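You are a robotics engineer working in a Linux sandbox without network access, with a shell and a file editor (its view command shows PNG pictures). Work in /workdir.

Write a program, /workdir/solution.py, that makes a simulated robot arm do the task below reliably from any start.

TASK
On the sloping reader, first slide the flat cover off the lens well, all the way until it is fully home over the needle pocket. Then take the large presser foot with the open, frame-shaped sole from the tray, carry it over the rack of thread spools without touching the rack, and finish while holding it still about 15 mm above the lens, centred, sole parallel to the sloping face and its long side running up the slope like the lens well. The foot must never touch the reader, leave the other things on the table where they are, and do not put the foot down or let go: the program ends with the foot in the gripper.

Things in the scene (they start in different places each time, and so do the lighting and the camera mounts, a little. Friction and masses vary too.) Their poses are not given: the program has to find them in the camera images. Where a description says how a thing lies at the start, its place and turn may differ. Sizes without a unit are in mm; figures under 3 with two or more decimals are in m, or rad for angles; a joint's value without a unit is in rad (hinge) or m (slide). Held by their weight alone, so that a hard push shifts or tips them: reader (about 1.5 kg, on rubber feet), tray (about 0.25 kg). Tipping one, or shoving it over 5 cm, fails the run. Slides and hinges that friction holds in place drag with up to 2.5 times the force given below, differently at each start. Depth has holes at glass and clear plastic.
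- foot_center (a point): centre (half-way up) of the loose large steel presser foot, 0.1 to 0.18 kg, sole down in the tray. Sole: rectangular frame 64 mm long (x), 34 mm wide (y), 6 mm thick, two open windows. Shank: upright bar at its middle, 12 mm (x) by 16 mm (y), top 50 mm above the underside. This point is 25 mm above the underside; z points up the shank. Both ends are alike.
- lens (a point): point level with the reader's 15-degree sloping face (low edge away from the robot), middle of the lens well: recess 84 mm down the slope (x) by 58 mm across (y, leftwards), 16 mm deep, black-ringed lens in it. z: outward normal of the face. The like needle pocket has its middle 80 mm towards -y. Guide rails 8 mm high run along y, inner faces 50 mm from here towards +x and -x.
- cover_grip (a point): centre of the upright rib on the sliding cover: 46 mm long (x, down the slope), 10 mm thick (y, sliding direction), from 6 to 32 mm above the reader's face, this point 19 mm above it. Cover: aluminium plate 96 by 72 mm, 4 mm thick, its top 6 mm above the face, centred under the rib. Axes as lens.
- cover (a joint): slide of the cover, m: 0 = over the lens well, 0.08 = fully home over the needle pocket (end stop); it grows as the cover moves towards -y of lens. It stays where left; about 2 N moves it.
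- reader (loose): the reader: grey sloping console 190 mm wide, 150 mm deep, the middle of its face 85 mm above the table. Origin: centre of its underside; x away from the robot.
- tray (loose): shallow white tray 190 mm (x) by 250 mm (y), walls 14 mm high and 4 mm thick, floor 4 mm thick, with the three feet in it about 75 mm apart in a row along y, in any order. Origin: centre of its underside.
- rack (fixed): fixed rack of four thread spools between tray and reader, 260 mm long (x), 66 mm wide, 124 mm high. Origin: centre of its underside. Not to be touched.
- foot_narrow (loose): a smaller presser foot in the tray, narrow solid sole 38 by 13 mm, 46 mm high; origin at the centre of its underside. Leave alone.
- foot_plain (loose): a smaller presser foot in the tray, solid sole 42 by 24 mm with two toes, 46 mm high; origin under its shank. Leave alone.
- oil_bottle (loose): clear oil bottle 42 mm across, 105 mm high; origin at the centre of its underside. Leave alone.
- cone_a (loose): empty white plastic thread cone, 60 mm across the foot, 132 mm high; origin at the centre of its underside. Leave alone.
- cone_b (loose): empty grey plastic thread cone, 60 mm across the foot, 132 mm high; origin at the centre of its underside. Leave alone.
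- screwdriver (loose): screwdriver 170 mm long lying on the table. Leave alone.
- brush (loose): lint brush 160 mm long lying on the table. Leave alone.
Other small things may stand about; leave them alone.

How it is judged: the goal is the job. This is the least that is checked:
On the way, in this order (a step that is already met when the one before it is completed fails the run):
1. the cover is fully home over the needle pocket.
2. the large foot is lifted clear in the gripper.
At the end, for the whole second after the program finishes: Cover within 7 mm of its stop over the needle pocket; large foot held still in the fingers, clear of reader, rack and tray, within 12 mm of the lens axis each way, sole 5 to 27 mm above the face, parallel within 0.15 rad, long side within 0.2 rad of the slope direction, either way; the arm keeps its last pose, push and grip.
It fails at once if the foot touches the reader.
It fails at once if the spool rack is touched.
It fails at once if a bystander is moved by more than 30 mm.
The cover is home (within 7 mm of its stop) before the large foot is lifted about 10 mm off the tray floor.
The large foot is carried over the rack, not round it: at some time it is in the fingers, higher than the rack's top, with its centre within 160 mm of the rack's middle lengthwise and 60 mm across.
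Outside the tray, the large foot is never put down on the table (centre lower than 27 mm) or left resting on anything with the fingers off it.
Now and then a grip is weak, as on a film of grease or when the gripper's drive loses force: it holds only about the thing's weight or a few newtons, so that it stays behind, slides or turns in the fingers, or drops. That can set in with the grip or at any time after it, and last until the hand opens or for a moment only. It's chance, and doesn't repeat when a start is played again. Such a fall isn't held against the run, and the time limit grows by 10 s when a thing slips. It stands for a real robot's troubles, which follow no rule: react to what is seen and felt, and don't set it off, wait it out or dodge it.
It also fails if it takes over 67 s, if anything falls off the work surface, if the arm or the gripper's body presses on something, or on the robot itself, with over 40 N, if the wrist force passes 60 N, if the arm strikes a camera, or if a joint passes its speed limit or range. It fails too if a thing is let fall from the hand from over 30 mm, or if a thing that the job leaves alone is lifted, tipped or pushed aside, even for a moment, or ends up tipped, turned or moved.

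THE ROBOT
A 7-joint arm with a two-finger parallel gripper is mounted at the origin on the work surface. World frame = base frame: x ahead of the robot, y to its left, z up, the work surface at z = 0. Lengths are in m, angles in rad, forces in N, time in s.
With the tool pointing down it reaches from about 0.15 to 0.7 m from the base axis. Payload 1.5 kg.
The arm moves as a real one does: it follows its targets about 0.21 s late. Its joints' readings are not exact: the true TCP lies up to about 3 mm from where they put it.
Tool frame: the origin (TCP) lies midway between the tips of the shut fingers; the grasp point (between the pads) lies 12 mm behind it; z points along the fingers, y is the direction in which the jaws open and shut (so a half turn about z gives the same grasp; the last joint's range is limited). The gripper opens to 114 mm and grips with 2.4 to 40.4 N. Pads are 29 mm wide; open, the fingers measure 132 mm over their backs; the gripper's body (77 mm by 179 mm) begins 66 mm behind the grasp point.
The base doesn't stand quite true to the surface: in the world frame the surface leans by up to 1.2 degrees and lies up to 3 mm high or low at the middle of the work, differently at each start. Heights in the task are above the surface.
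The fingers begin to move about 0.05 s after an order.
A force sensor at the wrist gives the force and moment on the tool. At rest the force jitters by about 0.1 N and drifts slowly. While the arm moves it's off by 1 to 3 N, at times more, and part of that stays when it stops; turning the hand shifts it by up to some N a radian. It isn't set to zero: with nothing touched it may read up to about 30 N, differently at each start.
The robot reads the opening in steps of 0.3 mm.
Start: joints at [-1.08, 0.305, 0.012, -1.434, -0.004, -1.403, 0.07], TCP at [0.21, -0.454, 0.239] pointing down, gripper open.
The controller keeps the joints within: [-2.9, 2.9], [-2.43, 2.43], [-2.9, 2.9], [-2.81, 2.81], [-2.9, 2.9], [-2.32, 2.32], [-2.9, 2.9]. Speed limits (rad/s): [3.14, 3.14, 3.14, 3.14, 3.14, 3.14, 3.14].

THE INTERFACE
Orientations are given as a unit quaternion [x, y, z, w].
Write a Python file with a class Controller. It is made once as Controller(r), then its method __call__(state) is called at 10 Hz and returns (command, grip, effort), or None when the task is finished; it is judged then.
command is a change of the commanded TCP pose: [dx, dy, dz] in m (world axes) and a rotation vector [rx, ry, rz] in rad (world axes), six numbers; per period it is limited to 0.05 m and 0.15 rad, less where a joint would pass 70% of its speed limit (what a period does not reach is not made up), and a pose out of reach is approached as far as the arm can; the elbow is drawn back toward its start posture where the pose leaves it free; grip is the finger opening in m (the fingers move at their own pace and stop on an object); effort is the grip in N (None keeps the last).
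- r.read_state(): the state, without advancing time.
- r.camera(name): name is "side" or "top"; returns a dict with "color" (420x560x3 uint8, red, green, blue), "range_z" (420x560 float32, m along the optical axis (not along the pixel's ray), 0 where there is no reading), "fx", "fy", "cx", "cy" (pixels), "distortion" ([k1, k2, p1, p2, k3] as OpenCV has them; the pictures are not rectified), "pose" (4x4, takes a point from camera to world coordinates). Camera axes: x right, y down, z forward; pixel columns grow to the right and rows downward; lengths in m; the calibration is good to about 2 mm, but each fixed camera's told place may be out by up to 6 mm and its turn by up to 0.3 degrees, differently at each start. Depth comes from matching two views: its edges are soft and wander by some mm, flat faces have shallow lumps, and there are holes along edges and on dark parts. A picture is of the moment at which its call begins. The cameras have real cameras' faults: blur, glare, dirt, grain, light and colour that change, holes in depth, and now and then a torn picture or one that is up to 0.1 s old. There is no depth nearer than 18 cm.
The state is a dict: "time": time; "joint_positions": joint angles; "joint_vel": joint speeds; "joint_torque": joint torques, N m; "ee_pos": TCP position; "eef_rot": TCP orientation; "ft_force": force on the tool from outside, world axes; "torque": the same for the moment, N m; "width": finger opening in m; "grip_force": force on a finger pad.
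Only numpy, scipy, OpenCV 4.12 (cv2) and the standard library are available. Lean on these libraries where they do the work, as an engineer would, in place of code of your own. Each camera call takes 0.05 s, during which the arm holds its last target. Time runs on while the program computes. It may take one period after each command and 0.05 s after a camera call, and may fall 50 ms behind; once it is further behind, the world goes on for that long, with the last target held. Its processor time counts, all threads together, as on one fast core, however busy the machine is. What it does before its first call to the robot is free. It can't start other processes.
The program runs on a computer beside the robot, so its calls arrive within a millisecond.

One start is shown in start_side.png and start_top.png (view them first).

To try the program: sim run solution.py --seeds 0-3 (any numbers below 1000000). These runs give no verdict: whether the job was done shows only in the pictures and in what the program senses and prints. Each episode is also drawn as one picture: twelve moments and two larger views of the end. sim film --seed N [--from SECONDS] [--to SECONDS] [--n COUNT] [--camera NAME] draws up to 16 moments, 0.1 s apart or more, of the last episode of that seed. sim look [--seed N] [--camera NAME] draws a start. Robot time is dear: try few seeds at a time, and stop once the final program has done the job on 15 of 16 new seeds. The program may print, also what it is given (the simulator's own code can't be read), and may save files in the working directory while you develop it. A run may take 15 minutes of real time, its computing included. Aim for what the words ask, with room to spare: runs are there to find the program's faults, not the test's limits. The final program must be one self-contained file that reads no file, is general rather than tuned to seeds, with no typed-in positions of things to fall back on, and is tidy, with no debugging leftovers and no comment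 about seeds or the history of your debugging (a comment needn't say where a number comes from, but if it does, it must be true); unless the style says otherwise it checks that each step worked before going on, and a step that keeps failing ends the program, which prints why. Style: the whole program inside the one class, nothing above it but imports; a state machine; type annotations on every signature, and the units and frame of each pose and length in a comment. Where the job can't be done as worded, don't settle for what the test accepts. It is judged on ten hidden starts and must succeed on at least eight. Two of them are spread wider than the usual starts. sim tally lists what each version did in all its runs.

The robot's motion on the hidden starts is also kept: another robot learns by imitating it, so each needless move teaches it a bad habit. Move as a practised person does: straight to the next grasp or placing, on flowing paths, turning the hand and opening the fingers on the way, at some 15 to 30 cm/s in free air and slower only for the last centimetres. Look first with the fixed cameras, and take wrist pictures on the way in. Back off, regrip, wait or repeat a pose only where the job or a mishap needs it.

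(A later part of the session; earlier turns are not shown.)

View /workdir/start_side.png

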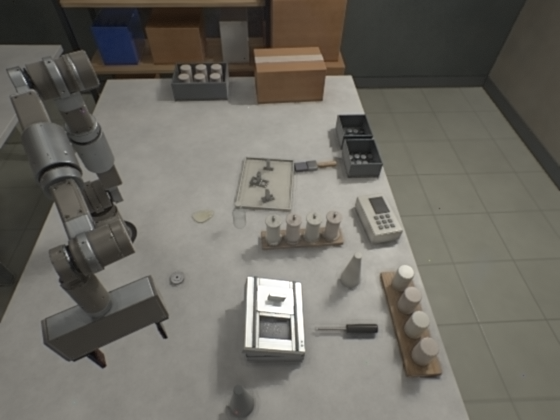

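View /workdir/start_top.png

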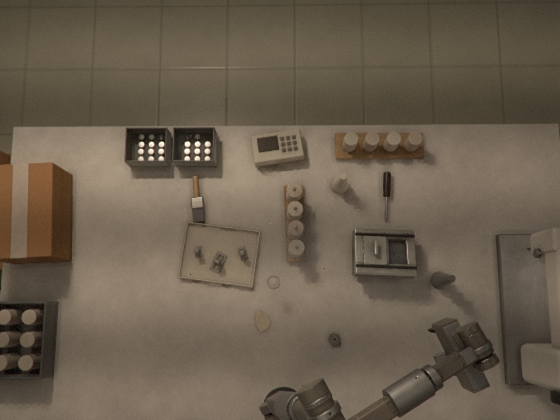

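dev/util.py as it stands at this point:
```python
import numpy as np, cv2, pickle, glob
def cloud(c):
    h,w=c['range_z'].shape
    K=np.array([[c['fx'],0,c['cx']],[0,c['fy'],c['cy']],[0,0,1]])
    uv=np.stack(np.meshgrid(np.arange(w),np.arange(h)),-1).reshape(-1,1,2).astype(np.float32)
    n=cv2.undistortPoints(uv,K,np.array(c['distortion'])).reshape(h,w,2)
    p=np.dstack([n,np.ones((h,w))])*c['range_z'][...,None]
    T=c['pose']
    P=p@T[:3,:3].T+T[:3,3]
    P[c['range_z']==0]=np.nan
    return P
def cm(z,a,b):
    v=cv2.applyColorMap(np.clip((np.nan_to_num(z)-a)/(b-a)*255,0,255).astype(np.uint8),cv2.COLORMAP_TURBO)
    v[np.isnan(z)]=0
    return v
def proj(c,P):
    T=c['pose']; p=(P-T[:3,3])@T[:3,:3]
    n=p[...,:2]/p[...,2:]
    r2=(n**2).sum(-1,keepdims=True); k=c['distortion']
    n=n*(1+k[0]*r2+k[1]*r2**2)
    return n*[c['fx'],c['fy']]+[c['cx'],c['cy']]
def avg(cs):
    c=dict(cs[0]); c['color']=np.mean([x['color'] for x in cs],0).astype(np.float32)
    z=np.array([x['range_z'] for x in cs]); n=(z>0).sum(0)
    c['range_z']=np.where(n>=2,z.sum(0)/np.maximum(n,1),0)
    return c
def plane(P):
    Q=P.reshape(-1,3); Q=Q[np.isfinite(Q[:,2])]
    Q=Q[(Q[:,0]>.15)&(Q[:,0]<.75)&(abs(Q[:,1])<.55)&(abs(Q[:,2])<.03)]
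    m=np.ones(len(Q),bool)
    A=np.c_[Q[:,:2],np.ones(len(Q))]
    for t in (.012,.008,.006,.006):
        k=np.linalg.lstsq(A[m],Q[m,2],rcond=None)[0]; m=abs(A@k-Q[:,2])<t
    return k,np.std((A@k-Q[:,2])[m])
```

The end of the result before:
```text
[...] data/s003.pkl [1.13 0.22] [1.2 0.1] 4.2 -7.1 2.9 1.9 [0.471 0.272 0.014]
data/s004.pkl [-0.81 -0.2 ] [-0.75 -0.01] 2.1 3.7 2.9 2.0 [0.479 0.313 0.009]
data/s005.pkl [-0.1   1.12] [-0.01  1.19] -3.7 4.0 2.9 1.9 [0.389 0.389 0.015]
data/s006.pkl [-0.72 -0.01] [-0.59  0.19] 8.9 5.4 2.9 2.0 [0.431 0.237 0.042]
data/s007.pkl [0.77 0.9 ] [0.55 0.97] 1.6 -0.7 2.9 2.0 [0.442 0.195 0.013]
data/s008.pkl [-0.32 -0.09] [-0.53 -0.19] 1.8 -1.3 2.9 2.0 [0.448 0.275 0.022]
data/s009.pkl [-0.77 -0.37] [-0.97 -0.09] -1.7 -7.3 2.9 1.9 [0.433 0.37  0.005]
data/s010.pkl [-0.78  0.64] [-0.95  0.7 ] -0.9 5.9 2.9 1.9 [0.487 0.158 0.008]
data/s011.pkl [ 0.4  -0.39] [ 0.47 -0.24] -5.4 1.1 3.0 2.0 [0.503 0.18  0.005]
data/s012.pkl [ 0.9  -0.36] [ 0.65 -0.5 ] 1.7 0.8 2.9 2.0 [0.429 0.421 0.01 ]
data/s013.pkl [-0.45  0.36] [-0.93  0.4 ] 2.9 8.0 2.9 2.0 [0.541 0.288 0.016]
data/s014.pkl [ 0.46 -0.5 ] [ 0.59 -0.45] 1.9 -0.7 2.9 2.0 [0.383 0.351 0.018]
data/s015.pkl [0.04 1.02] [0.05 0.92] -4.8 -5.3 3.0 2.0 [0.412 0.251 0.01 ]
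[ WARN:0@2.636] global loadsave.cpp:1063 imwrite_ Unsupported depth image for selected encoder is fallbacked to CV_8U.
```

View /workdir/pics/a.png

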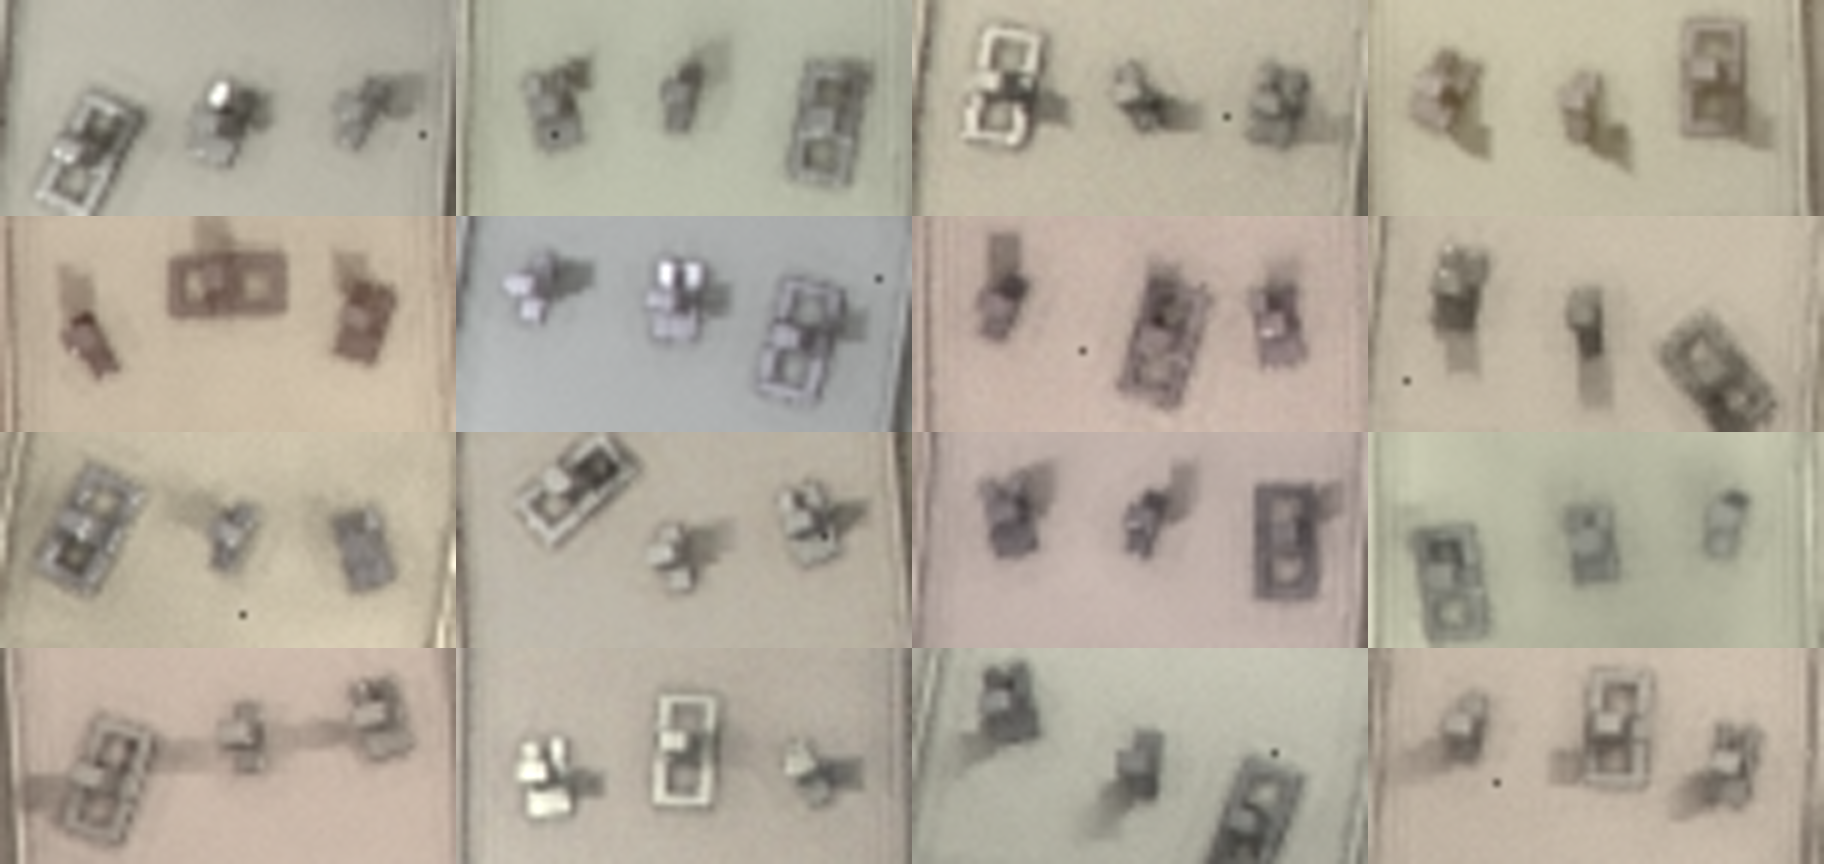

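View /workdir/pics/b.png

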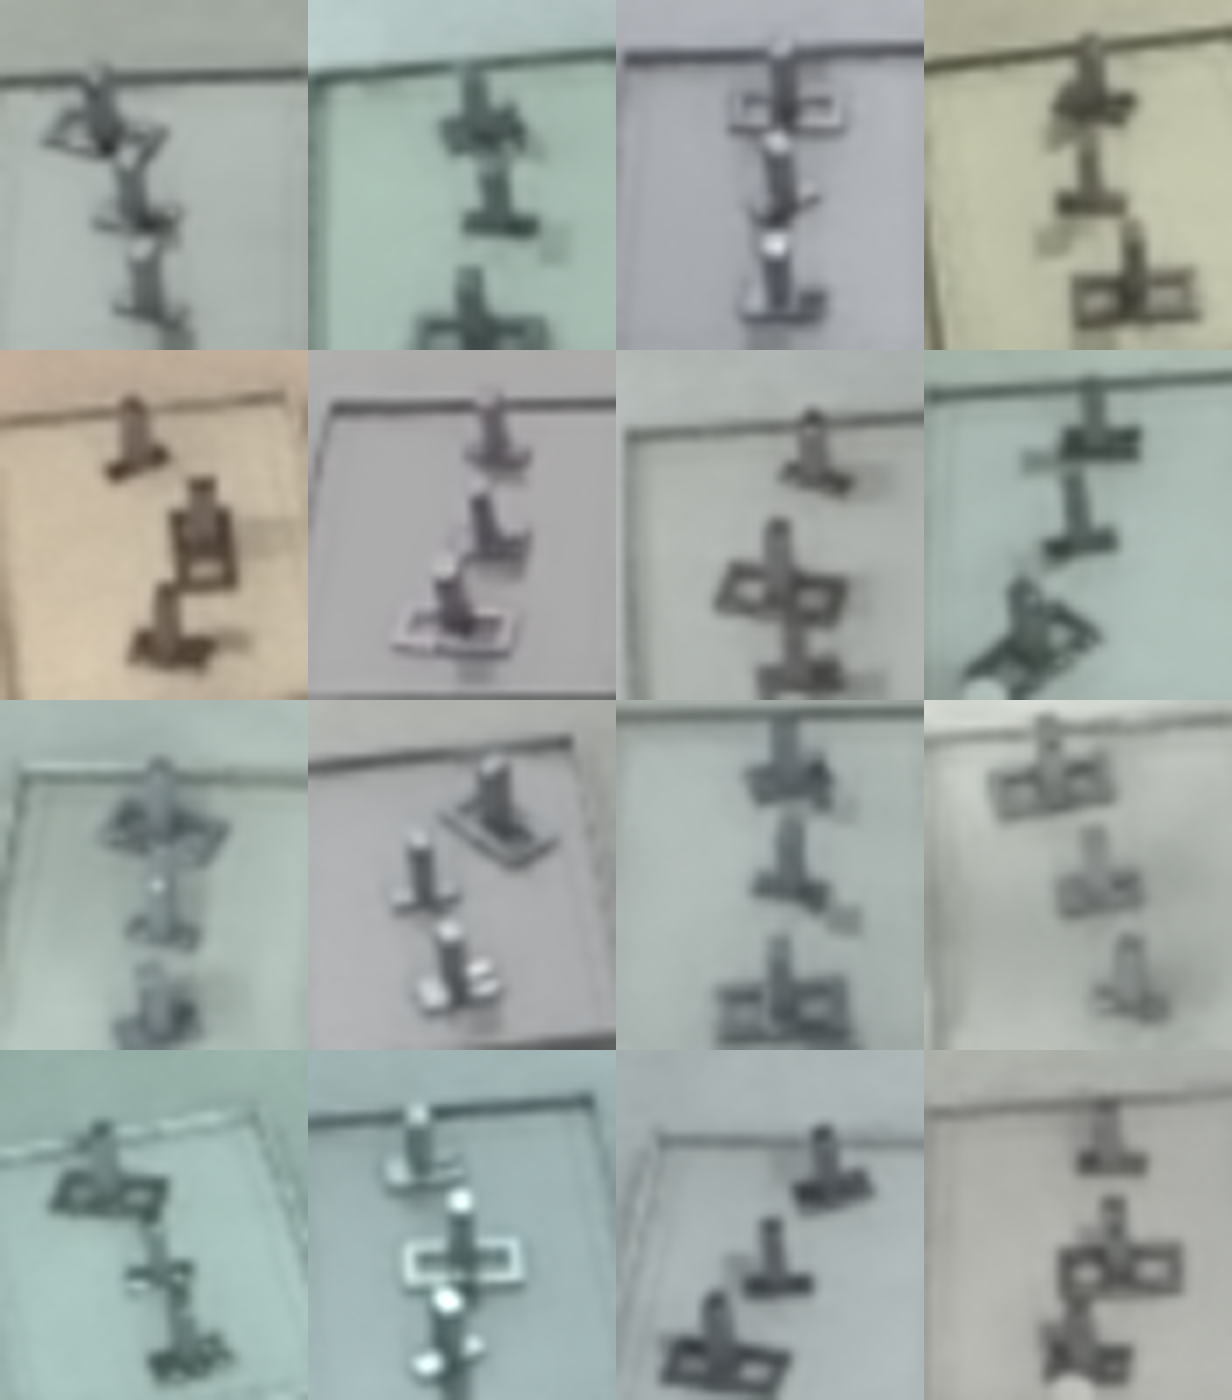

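```bash
cd /workdir; sim look --seed 3; sim look --seed 3 --camera foo; ls pics; cat > dev/v4.py <<'E'
import sys; sys.path.insert(0,'dev')
from util import *
from scipy.spatial.transform import Rotation as Ro
rows=[]
for s in (0,3,5,9):
    d=pickle.load(open(f'data/s{s:03d}.pkl','rb'))
    st=d['state'];R=Ro.from_quat(st['eef_rot']).as_matrix();p=st['ee_pos']
    row=[]
    for n,h in(('top',55),('side',110)):
        c=avg(d[n]); u,v=proj(c,p+[0,0,.09]).astype(int)
        u=max(u,h)
        a=cv2.getRectSubPix(c['color'][...,::-1].copy(),(2*h,2*h),(float(u),float(v)))
        k=440/(2*h)
        a=cv2.resize(a,None,fx=k,fy=k,interpolation=cv2.INTER_CUBIC); a=np.clip(a/np.median(a)*140,0,255).astype(np.uint8)
        b=a.copy()
        for q in [(0,0,0),(0,.057,0),(0,-.057,0)]+[(x,y,-.078) for x in(-.0385,.0385) for y in(-.0895,.0895)]:
            w=(proj(c,p+R@q)-[u,v]+h)*k
            cv2.circle(b,tuple(w.astype(int)),2,(0,0,255),-1)
        row+=[b]
    P=cloud(avg(d['side'])).reshape(-1,3);P=P[np.isfinite(P[:,0])]; L=(P-p)@R
    L=L[(abs(L[:,0])<.1)&(abs(L[:,1])<.13)&(L[:,2]<.02)&(L[:,2]>-.2)]
    for ax in(0,1):
        im=np.zeros((440,440,3),np.uint8)
        for g in range(-20,21): 
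            cv2.line(im,(220+g*20,0),(220+g*20,440),(50,50,50) if g%5 else (90,90,90));cv2.line(im,(0,410+g*20),(440,410+g*20),(50,50,50)if g%5 else (90,90,90))
        uu=np.clip((220+L[:,ax]*2000).astype(int),0,439);vv=np.clip((410+L[:,2]*2000).astype(int),0,439)
        im[vv,uu]=255; row.append(im)
    rows.append(np.hstack(row))
cv2.imwrite('pics/a.png',np.vstack(rows))
E
python3 dev/v4.py
```

View /workdir/pics/a.png

```text
picture: /workdir/pics/look_1.png
a.png
all_side.png
all_top.png
b.png
look_1.png
v0.png
v1.png
refused: cameras: side, top
```

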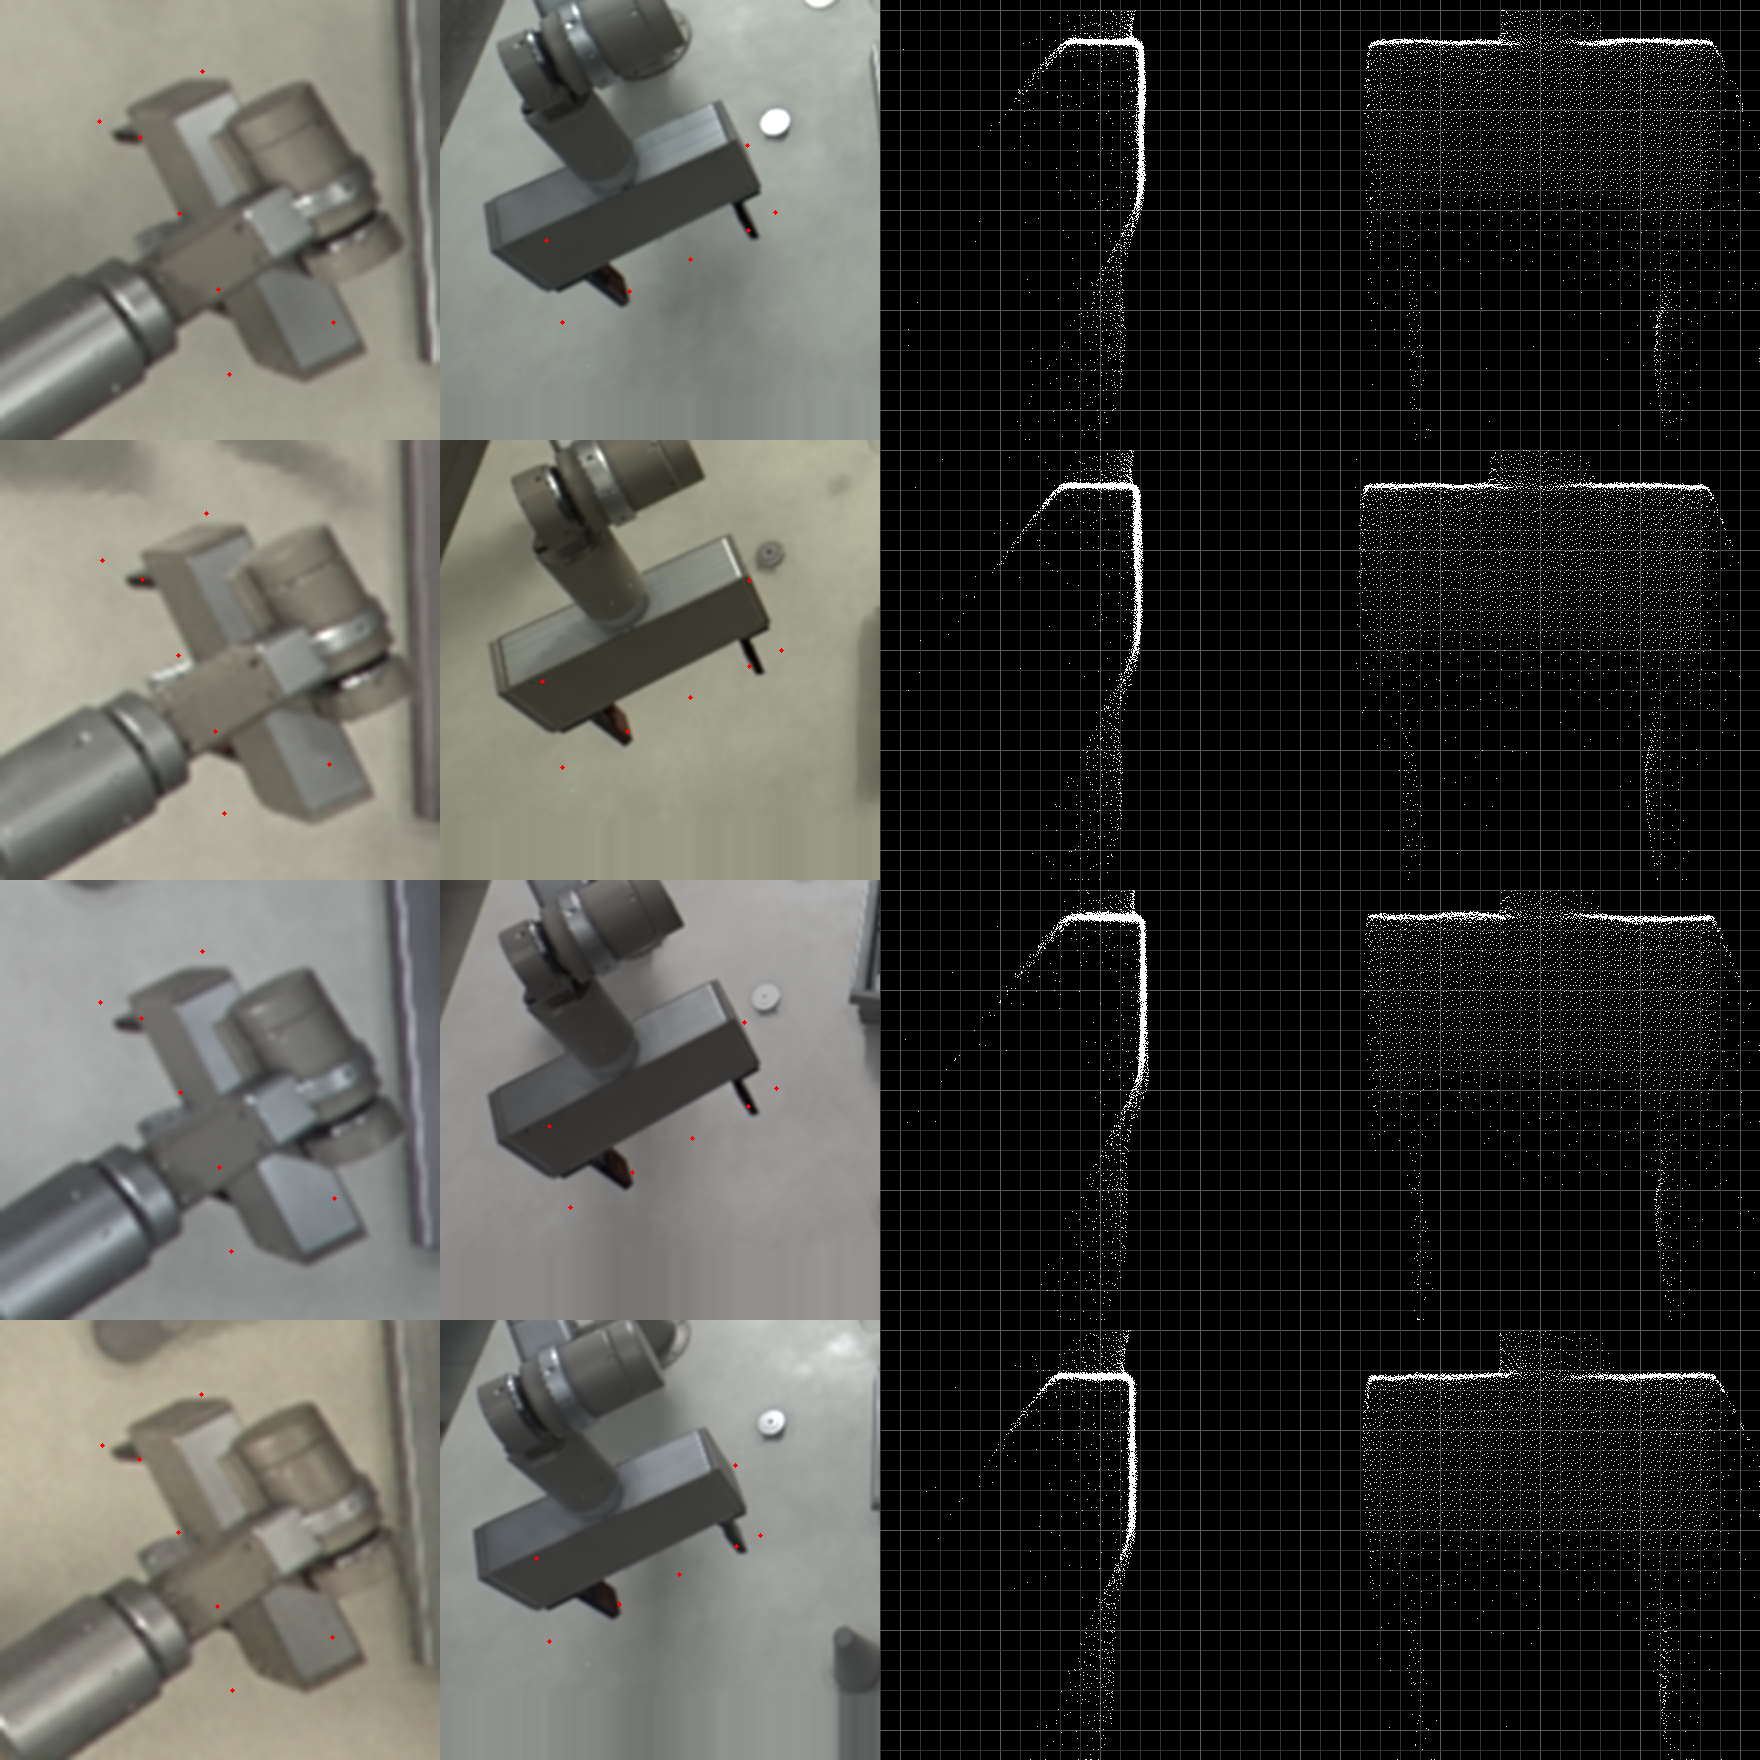

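```bash
cd /workdir; cat > dev/v5.py <<'E'
import sys; sys.path.insert(0,'dev')
from util import *
from scipy.spatial.transform import Rotation as Ro
from scipy import ndimage as ni
def level(c):
    P=cloud(c);k,_=plane(P);n=np.r_[-k[:2],1];n/=np.linalg.norm(n)
    R=Ro.align_vectors([[0,0,1]],[n])[0].as_matrix()
    o=np.array([.45,0,k@[.45,0,1]]);T=np.eye(4);T[:3,:3]=R;T[:3,3]=[.45,0,0]-R@o
    c=dict(c);c['pose']=T@c['pose'];return c
def reader(c):
    P=cloud(c);m=(P[...,2]>.055)&(P[...,2]<.135)&(P[...,0]>.2)&(P[...,0]<.7)&(abs(P[...,1])<.55)
    m=ni.binary_opening(m,iterations=2);l,n=ni.label(m);b=np.argmax(np.bincount(l.ravel())[1:])+1
    Q=P[l==b];(x,y),(w,h),a=cv2.minAreaRect(Q[:,:2].astype(np.float32));a=(a+45)%90-45
    return x,y,a,w,h
acc={};ims=[]
for s in range(16):
    d=pickle.load(open(f'data/s{s:03d}.pkl','rb'))
    row=[]
    for n in('top','side'):
        c=level(avg(d[n]))
        r=reader(c)
        if n=='top':r0=r
        x,y,a,w,h=r0
        print(s,n,np.round(r,3))
        R=Ro.from_euler('ZY',[a,15],degrees=True).as_matrix()
        g=np.stack(np.meshgrid(np.arange(110,-110,-.5),np.arange(100,-100,-.5)),-1)[...,::-1]/1000
        W=np.dstack([g,np.zeros(g.shape[:2])])@R.T+[x,y,.085]
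        uv=proj(c,W).astype(np.float32)
        im=cv2.remap(c['color'][...,::-1],uv,None,cv2.INTER_CUBIC);im=im/np.median(im)*110
        row.append(im)
        if n=='top':
            L=(cloud(c)-[x,y,.085])@R
            z=cv2.remap(np.nan_to_num(L[...,2],nan=0).astype(np.float32),uv,None,cv2.INTER_LINEAR)
            acc.setdefault('z',[]).append(z);acc.setdefault('c',[]).append(im)
    ims.append(row)
A=np.hstack([np.mean(acc['c'],0),cm(np.mean(acc['z'],0),-.02,.02)]+ims[0])
cv2.imwrite('pics/a.png',np.clip(np.vstack([A]+[np.hstack(ims[a]+ims[b]) for a,b in((1,3),(5,7),(9,14))]),0,255).astype(np.uint8))
E
python3 dev/v5.py
```

View /workdir/pics/a.png

```text
0 top [ 0.452 -0.195  5.24   0.156  0.194]
0 side [ 0.443 -0.186  6.625  0.155  0.209]
1 top [  0.422  -0.374 -14.167   0.203   0.154]
1 side [  0.429  -0.377 -15.158   0.212   0.156]
2 top [  0.409  -0.246 -13.702   0.196   0.154]
2 side [  0.409  -0.231 -12.599   0.208   0.157]
3 top [ 0.477 -0.311  1.691  0.157  0.201]
3 side [ 0.476 -0.295 -1.148  0.21   0.158]
4 top [ 0.499 -0.236 -5.577  0.197  0.154]
4 side [ 0.506 -0.224 -6.668  0.212  0.155]
5 top [ 0.434 -0.144 -8.028  0.195  0.154]
5 side [ 0.434 -0.136 -7.747  0.21   0.158]
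6 top [ 0.447 -0.356 -7.099  0.198  0.156]
6 side [ 0.452 -0.336 -6.511  0.215  0.156]
7 top [ 0.438 -0.351  8.568  0.156  0.203]
7 side [ 0.432 -0.332  7.367  0.155  0.215]
8 top [ 0.463 -0.251  5.472  0.153  0.197]
8 side [ 0.46  -0.236  5.687  0.156  0.221]
9 top [ 0.459 -0.242 -1.32   0.2    0.157]
9 side [ 0.445 -0.223  0.552  0.157  0.211]
10 top [ 0.472 -0.378 -7.386  0.202  0.156]
10 side [ 0.47  -0.36  -4.603  0.212  0.157]
11 top [ 0.52  -0.396 -3.929  0.201  0.159]
11 side [ 0.528 -0.384 -3.753  0.207  0.154]
12 top [  0.447  -0.123 -12.898   0.195   0.156]
12 side [  0.442  -0.118 -13.791   0.207   0.156]
13 top [ 0.552 -0.255  9.604  0.152  0.201]
13 side [ 0.543 -0.246  9.72   0.155  0.21 ]
14 top [ 0.421 -0.248 -7.433  0.196  0.154]
14 side [ 0.425 -0.245 -6.816  0.211  0.159]
15 top [  0.469  -0.3   -13.007   0.201   0.155]
15 side [  0.47   -0.291 -15.651   0.213   0.155]
```

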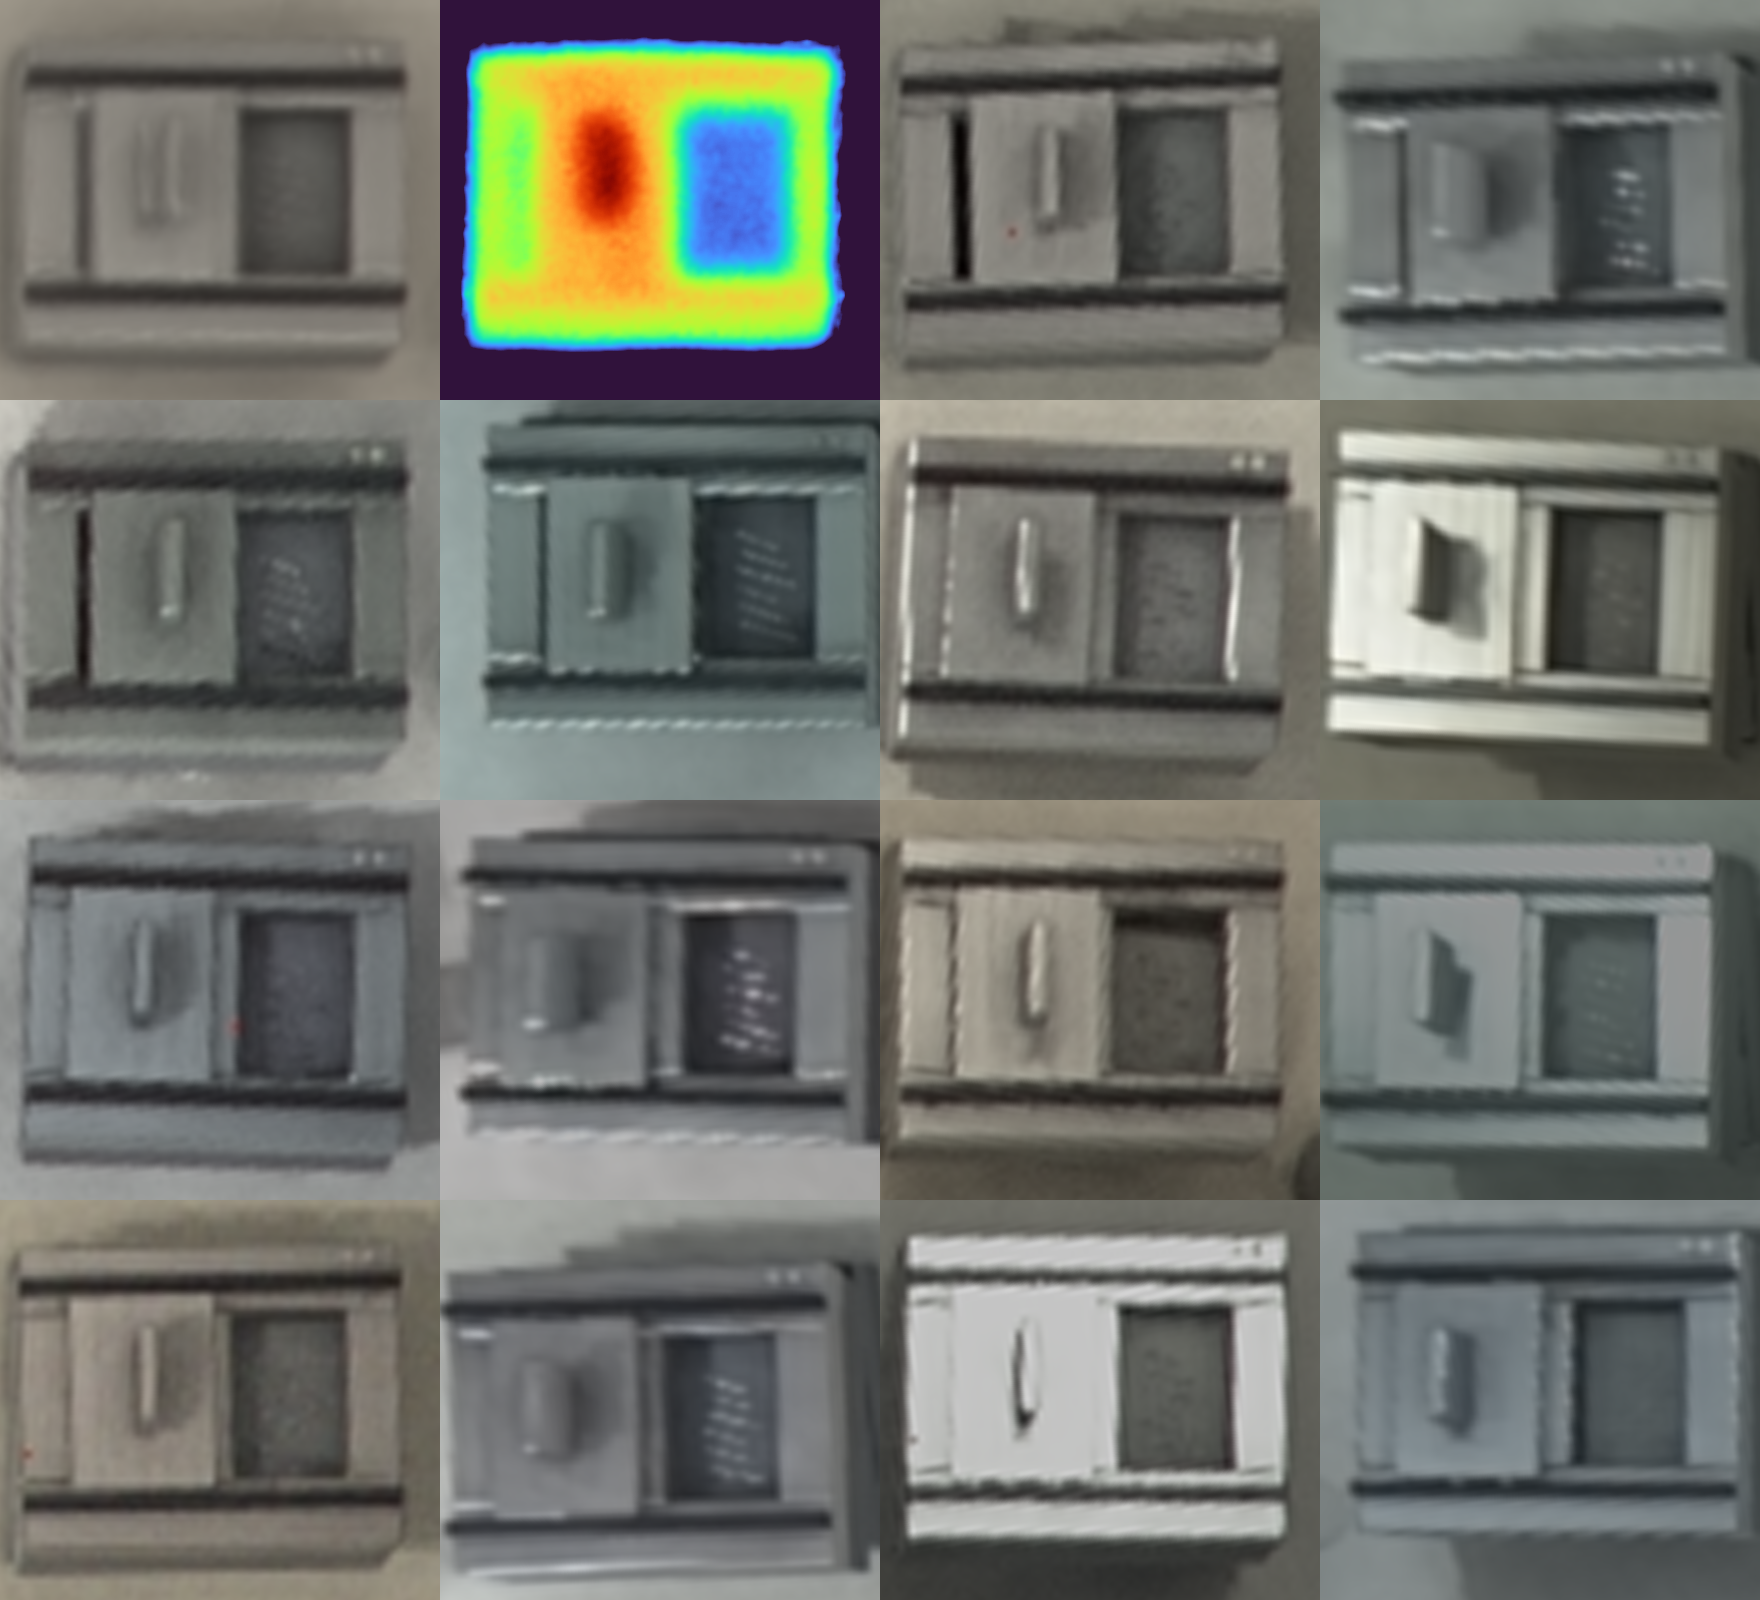

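```bash
cd /workdir; cat > dev/m.py <<'E'
import sys,time; sys.path.insert(0,'dev')
from util import *
from scipy.spatial.transform import Rotation as Ro
from scipy import ndimage as ni
cv2.setNumThreads(1)
def pose(p,R=np.eye(3)):
    T=np.eye(4);T[:3,:3]=R;T[:3,3]=p;return T
def level(c):
    P=cloud(c);k,_=plane(P);n=np.r_[-k[:2],1];n/=np.linalg.norm(n)
    R=Ro.align_vectors([[0,0,1]],[n])[0].as_matrix()
    o=np.array([.45,0,k@[.45,0,1]]);T=np.eye(4);T[:3,:3]=R;T[:3,3]=[.45,0,0]-R@o
    c=dict(c);c['pose']=T@c['pose'];return c
def prep(c):
    c=dict(c);c['g']=np.log(c['color'].mean(2)+8).astype(np.float32)
    K=np.array([[c['fx'],0,c['cx']],[0,c['fy'],c['cy']],[0,0,1]])
    uv=np.stack(np.meshgrid(np.arange(560),np.arange(420)),-1).reshape(-1,1,2).astype(np.float32)
    n=cv2.undistortPoints(uv,K,np.array(c['distortion'])).reshape(420,560,2)
    c['rays']=np.dstack([n,np.ones((420,560),np.float32)]);return c
def crop(a,lo,n,S):
    M=np.array([[1/S,0,lo[0]],[0,1/S,lo[1]]])
    return cv2.warpAffine(a,M,(int(n[0]),int(n[1])),flags=cv2.INTER_LINEAR|cv2.WARP_INVERSE_MAP,borderMode=cv2.BORDER_REPLICATE)
def match(c,boxes,T,reach,S=2,margin=3,blur=.9,dbg=False,halo=True):
    B=np.array(boxes,float);lo3=B[:,0:6:2]/1e3;hi3=B[:,1:6:2]/1e3
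    cs=np.stack(np.meshgrid(*zip(lo3.min(0),hi3.max(0))),-1).reshape(-1,3)
    uv=proj(c,cs@T[:3,:3].T+T[:3,3]);lo=uv.min(0)-margin-1;n=np.ceil((uv.max(0)+margin+1-lo)*S).astype(int)
    L=np.linalg.inv(T)@c['pose'];inv=1/(L[:3,:3].astype(np.float32)@crop(c['rays'],lo,n,S).reshape(-1,3).T)
    dep=np.full(inv.shape[1],9,np.float32);lab=np.zeros(inv.shape[1],np.int16)
    for a,b,k in zip(lo3,hi3,B[:,6]):
        t0=(a-L[:3,3]).astype(np.float32)[:,None]*inv;t1=(b-L[:3,3]).astype(np.float32)[:,None]*inv
        nr=np.minimum(t0,t1);tn=nr.max(0);hit=(tn<np.maximum(t0,t1).min(0))&(tn<dep)
        dep[hit]=tn[hit];lab[hit]=1+3*k+nr[:,hit].argmax(0)
    lab=lab.reshape(n[1],n[0]);sil=(lab>0).astype(np.uint8)
    W=cv2.distanceTransform(1-sil,cv2.DIST_L2,3)<=margin*S
    cnt=np.bincount(lab.ravel())
    bs=[np.ones(lab.shape,np.float32)]+[cv2.GaussianBlur((lab==k).astype(np.float32),(0,0),blur*S) for k in range(1,len(cnt)) if cnt[k]>4*S*S]
    if halo: bs.append(cv2.GaussianBlur(sil.astype(np.float32),(0,0),2.5*S))
    A=np.array([b[W] for b in bs]).T;Q=np.linalg.qr(A)[0]
    r=int(reach*S);I=crop(c['g'],lo-r/S,n+2*r,S);I=I-I.mean()
    t=np.zeros(lab.shape,np.float32);e=[]
    for q in Q.T:
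        t[W]=q;e.append(cv2.matchTemplate(I,t,cv2.TM_CCORR)**2)
    tot=cv2.matchTemplate(I*I,W.astype(np.float32),cv2.TM_CCORR)-e[0]
    sc=sum(e[1:])/(tot+W.sum()*.03**2)
    j,i=np.unravel_index(sc.argmax(),sc.shape)
    def sub(v,i): return 0 if i in(0,len(v)-1) else .5*(v[i-1]-v[i+1])/(v[i-1]-2*v[i]+v[i+1]-1e-12)
    sh=(np.array([i+sub(sc[j],i),j+sub(sc[:,i],j)])-r)/S
    p=T[:3,3];J=(proj(c,p+np.eye(3)[:2]*.001)-proj(c,p)).T/.001
    T2=T.copy();T2[:2,3]+=np.linalg.solve(J,sh)
    if dbg:
        Ic=I[j:j+n[1],i:i+n[0]];F=Ic.copy();F[W]=Q@(Q.T@Ic[W]);return sc.max(),T2,np.hstack([Ic,F])
    return sc.max(),T2
def turn(T,a):
    T=T.copy();T[:3,:3]=Ro.from_euler('z',a,degrees=True).as_matrix()@T[:3,:3];return T
def fit(c,boxes,T,angles,reach,**k):
    rs=[match(c,boxes,turn(T,a),reach,**k) for a in angles];v=[r[0] for r in rs];i=int(np.argmax(v))
    d=0 if i in(0,len(v)-1) else .5*(v[i-1]-v[i+1])/(v[i-1]-2*v[i]+v[i+1])*(angles[1]-angles[0])
    return match(c,boxes,turn(rs[i][1],d),2,**k)
def coarse(c):
    P=cloud(c);m=(P[...,2]>.055)&(P[...,2]<.135)&(P[...,0]>.2)&(P[...,0]<.7)&(abs(P[...,1])<.55)
    m=ni.binary_opening(m,iterations=2);l,n=ni.label(m);b=np.argmax(np.bincount(l.ravel())[1:])+1
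    Q=P[l==b];(x,y),(w,h),a=cv2.minAreaRect(Q[:,:2].astype(np.float32));a=(a+45)%90-45
    return pose([x,y,.085],Ro.from_euler('ZY',[a,15],degrees=True).as_matrix())
def readerm(s,rw=8,py=-40,hx=77,rl=95):
    return [(-hx,hx,-95,py-29,-16,0,0),(-hx,hx,py+29,py+51,-16,0,0),(-hx,hx,py+109,95,-16,0,0),(-hx,-42,-95,95,-16,0,0),(42,hx,-95,95,-16,0,0),
      (-50,50,-80,80,-18,-15.9,1),(50,50+rw,-rl,rl,0,8,2),(-50-rw,-50,-rl,rl,0,8,2),(-48,48,py+44-s,py+116-s,2,6,3),(-23,23,py+75-s,py+85-s,6,32,4)]
def footm(b=6,e=6,m=8):
    return [(-32,32,-17,-17+b,0,6,0),(-32,32,17-b,17,0,6,0),(-32,-32+e,-17,17,0,6,0),(32-e,32,-17,17,0,6,0),(-m,m,-17,17,0,6,0),(-6,6,-8,8,6,50,1)]
def show(ims,k,name,f=2,cols=4):
    h=max(i.shape[0] for i in ims);w=max(i.shape[1] for i in ims)
    o=[np.pad(np.clip(128+i*k,0,255),((0,h-i.shape[0]),(0,w-i.shape[1]))) for i in ims]
    cv2.imwrite(name,cv2.resize(np.vstack([np.hstack(o[i:i+cols]) for i in range(0,len(o),cols)]).astype(np.uint8),None,fx=f,fy=f))
yaw=lambda T:np.degrees(np.arctan2(-T[0,1],T[1,1]))
E
cat > dev/t1.py <<'E'
from m import *
ims=[];out=[]
for s in range(16):
    d=pickle.load(open(f'data/s{s:03d}.pkl','rb'))
    cs=[prep(level(avg(d[n]))) for n in('top','side')]
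    T0=coarse(cs[0]);res=[]
    for c in cs:
        t=time.process_time()
        sc,T=fit(c,readerm(10),T0,[-3,-1.5,0,1.5,3],8,margin=1,halo=False)
        ss=np.arange(-4,32,2);v=[match(c,readerm(x),T,1,margin=1,halo=False)[0] for x in ss];sl=ss[np.argmax(v)]
        sc,T=fit(c,readerm(sl),T,[-1,0,1],2,margin=1,halo=False)
        res.append((c,T,sl,sc))
        if s<8: ims.append(match(c,readerm(sl),T,1,margin=1,halo=False,dbg=True)[2])
    print(s,np.round((res[0][1]-res[1][1])[:2,3]*1e3,1),np.round((res[0][1]-T0)[:2,3]*1e3,1),[(round(yaw(r[1]),1),int(r[2]),round(float(r[3]),2)) for r in res],time.process_time()-t)
    out.append(res)
pickle.dump(out,open('dev/rd.pkl','wb'))
show(ims,100,'pics/a.png',1)
for key,vals in dict(rw=[6,7,8,9,10],py=[-43,-41.5,-40,-38.5,-37],hx=[73,75,77,79],rl=[91,93,95,97]).items():
    print(key,[(v,np.round(np.mean([[match(c,readerm(sl,**{key:v}),T,2,margin=1,halo=False)[0] for c,T,sl,_ in r] for r in out[:8]],0),3)) for v in vals])
E
OMP_NUM_THREADS=1 python3 dev/t1.py
```

View /workdir/pics/a.png

```text
0 [ 3.1 10.9] [1.7 6.6] [(np.float64(5.5), 18, 0.7), (np.float64(6.4), 14, 0.74)] 0.9685509289999998
1 [-3.8 14.2] [ 6.  -0.1] [(np.float64(-14.5), 8, 0.78), (np.float64(-14.0), 14, 0.7)] 1.2268537280000005
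2 [2.4 2.1] [5.6 4.3] [(np.float64(-14.3), 14, 0.75), (np.float64(-14.5), 10, 0.65)] 0.9881075150000003
3 [-3.6 -5.9] [2.1 1.8] [(np.float64(-0.3), 6, 0.81), (np.float64(-0.6), 4, 0.83)] 1.128254012000001
4 [-2.1  6.9] [9.9 4.1] [(np.float64(-6.3), 18, 0.7), (np.float64(-5.6), 14, 0.69)] 1.0081229930000006
5 [-0.6 12. ] [3.6 1.7] [(np.float64(-9.3), 6, 0.79), (np.float64(-8.7), 12, 0.66)] 0.8074917250000002
6 [-2.6 -7.1] [8.6 4.2] [(np.float64(-6.2), 18, 0.77), (np.float64(-6.2), 24, 0.73)] 1.2626648340000006
7 [ 3.  -1.7] [2.6 7.5] [(np.float64(8.0), 8, 0.85), (np.float64(7.9), 8, 0.82)] 1.1564053640000012
8 [1.4 3.1] [6. 4.] [(np.float64(5.6), 12, 0.79), (np.float64(5.4), 22, 0.81)] 0.8958616140000011
9 [9.4 3.2] [1.6 6.6] [(np.float64(-0.3), 6, 0.81), (np.float64(0.2), 12, 0.7)] 0.9557291059999997
10 [ 0.4 -5.5] [4.3 2.2] [(np.float64(-4.6), 12, 0.77), (np.float64(-4.9), 18, 0.7)] 1.1943953239999985
11 [-8.6 -0.1] [5.8 4.6] [(np.float64(-4.3), 12, 0.65), (np.float64(-4.2), 18, 0.75)] 1.1314488450000013
12 [6.4 6.8] [4.3 4.1] [(np.float64(-12.1), -2, 0.81), (np.float64(-11.9), 22, 0.83)] 0.752564747000001
13 [9.  2.2] [5.2 3.1] [(np.float64(9.5), 12, 0.8), (np.float64(9.3), 24, 0.71)] 0.955032451000001
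14 [-2.2 10.1] [5.7 2.3] [(np.float64(-7.6), 4, 0.93), (np.float64(-7.8), 4, 0.82)] 0.9126862950000003
15 [1.  4.5] [5.7 0.5] [(np.float64(-15.8), 12, 0.88), (np.float64(-16.1), 18, 0.82)] 1.1763855450000023
rw [(6, array([0.755, 0.716])), (7, array([0.77 , 0.729])), (8, array([0.771, 0.729])), (9, array([0.763, 0.721])), (10, array([0.745, 0.704]))]
py [(-43, array([0.762, 0.711])), (-41.5, array([0.768, 0.722])), (-40, array([0.771, 0.729])), (-38.5, array([0.77 , 0.733])), (-37, array([0.768, 0.733]))]
hx [(73, array([0.767, 0.751])), (75, array([0.768, 0.743])), (77, array([0.771, 0.729])), (79, array([0.77 , 0.711]))]
rl [(91, array([0.769, 0.731])), (93, array([0.774, 0.731])), (95, array([0.771, 0.729])), (97, array([0.772, 0.725]))]
```

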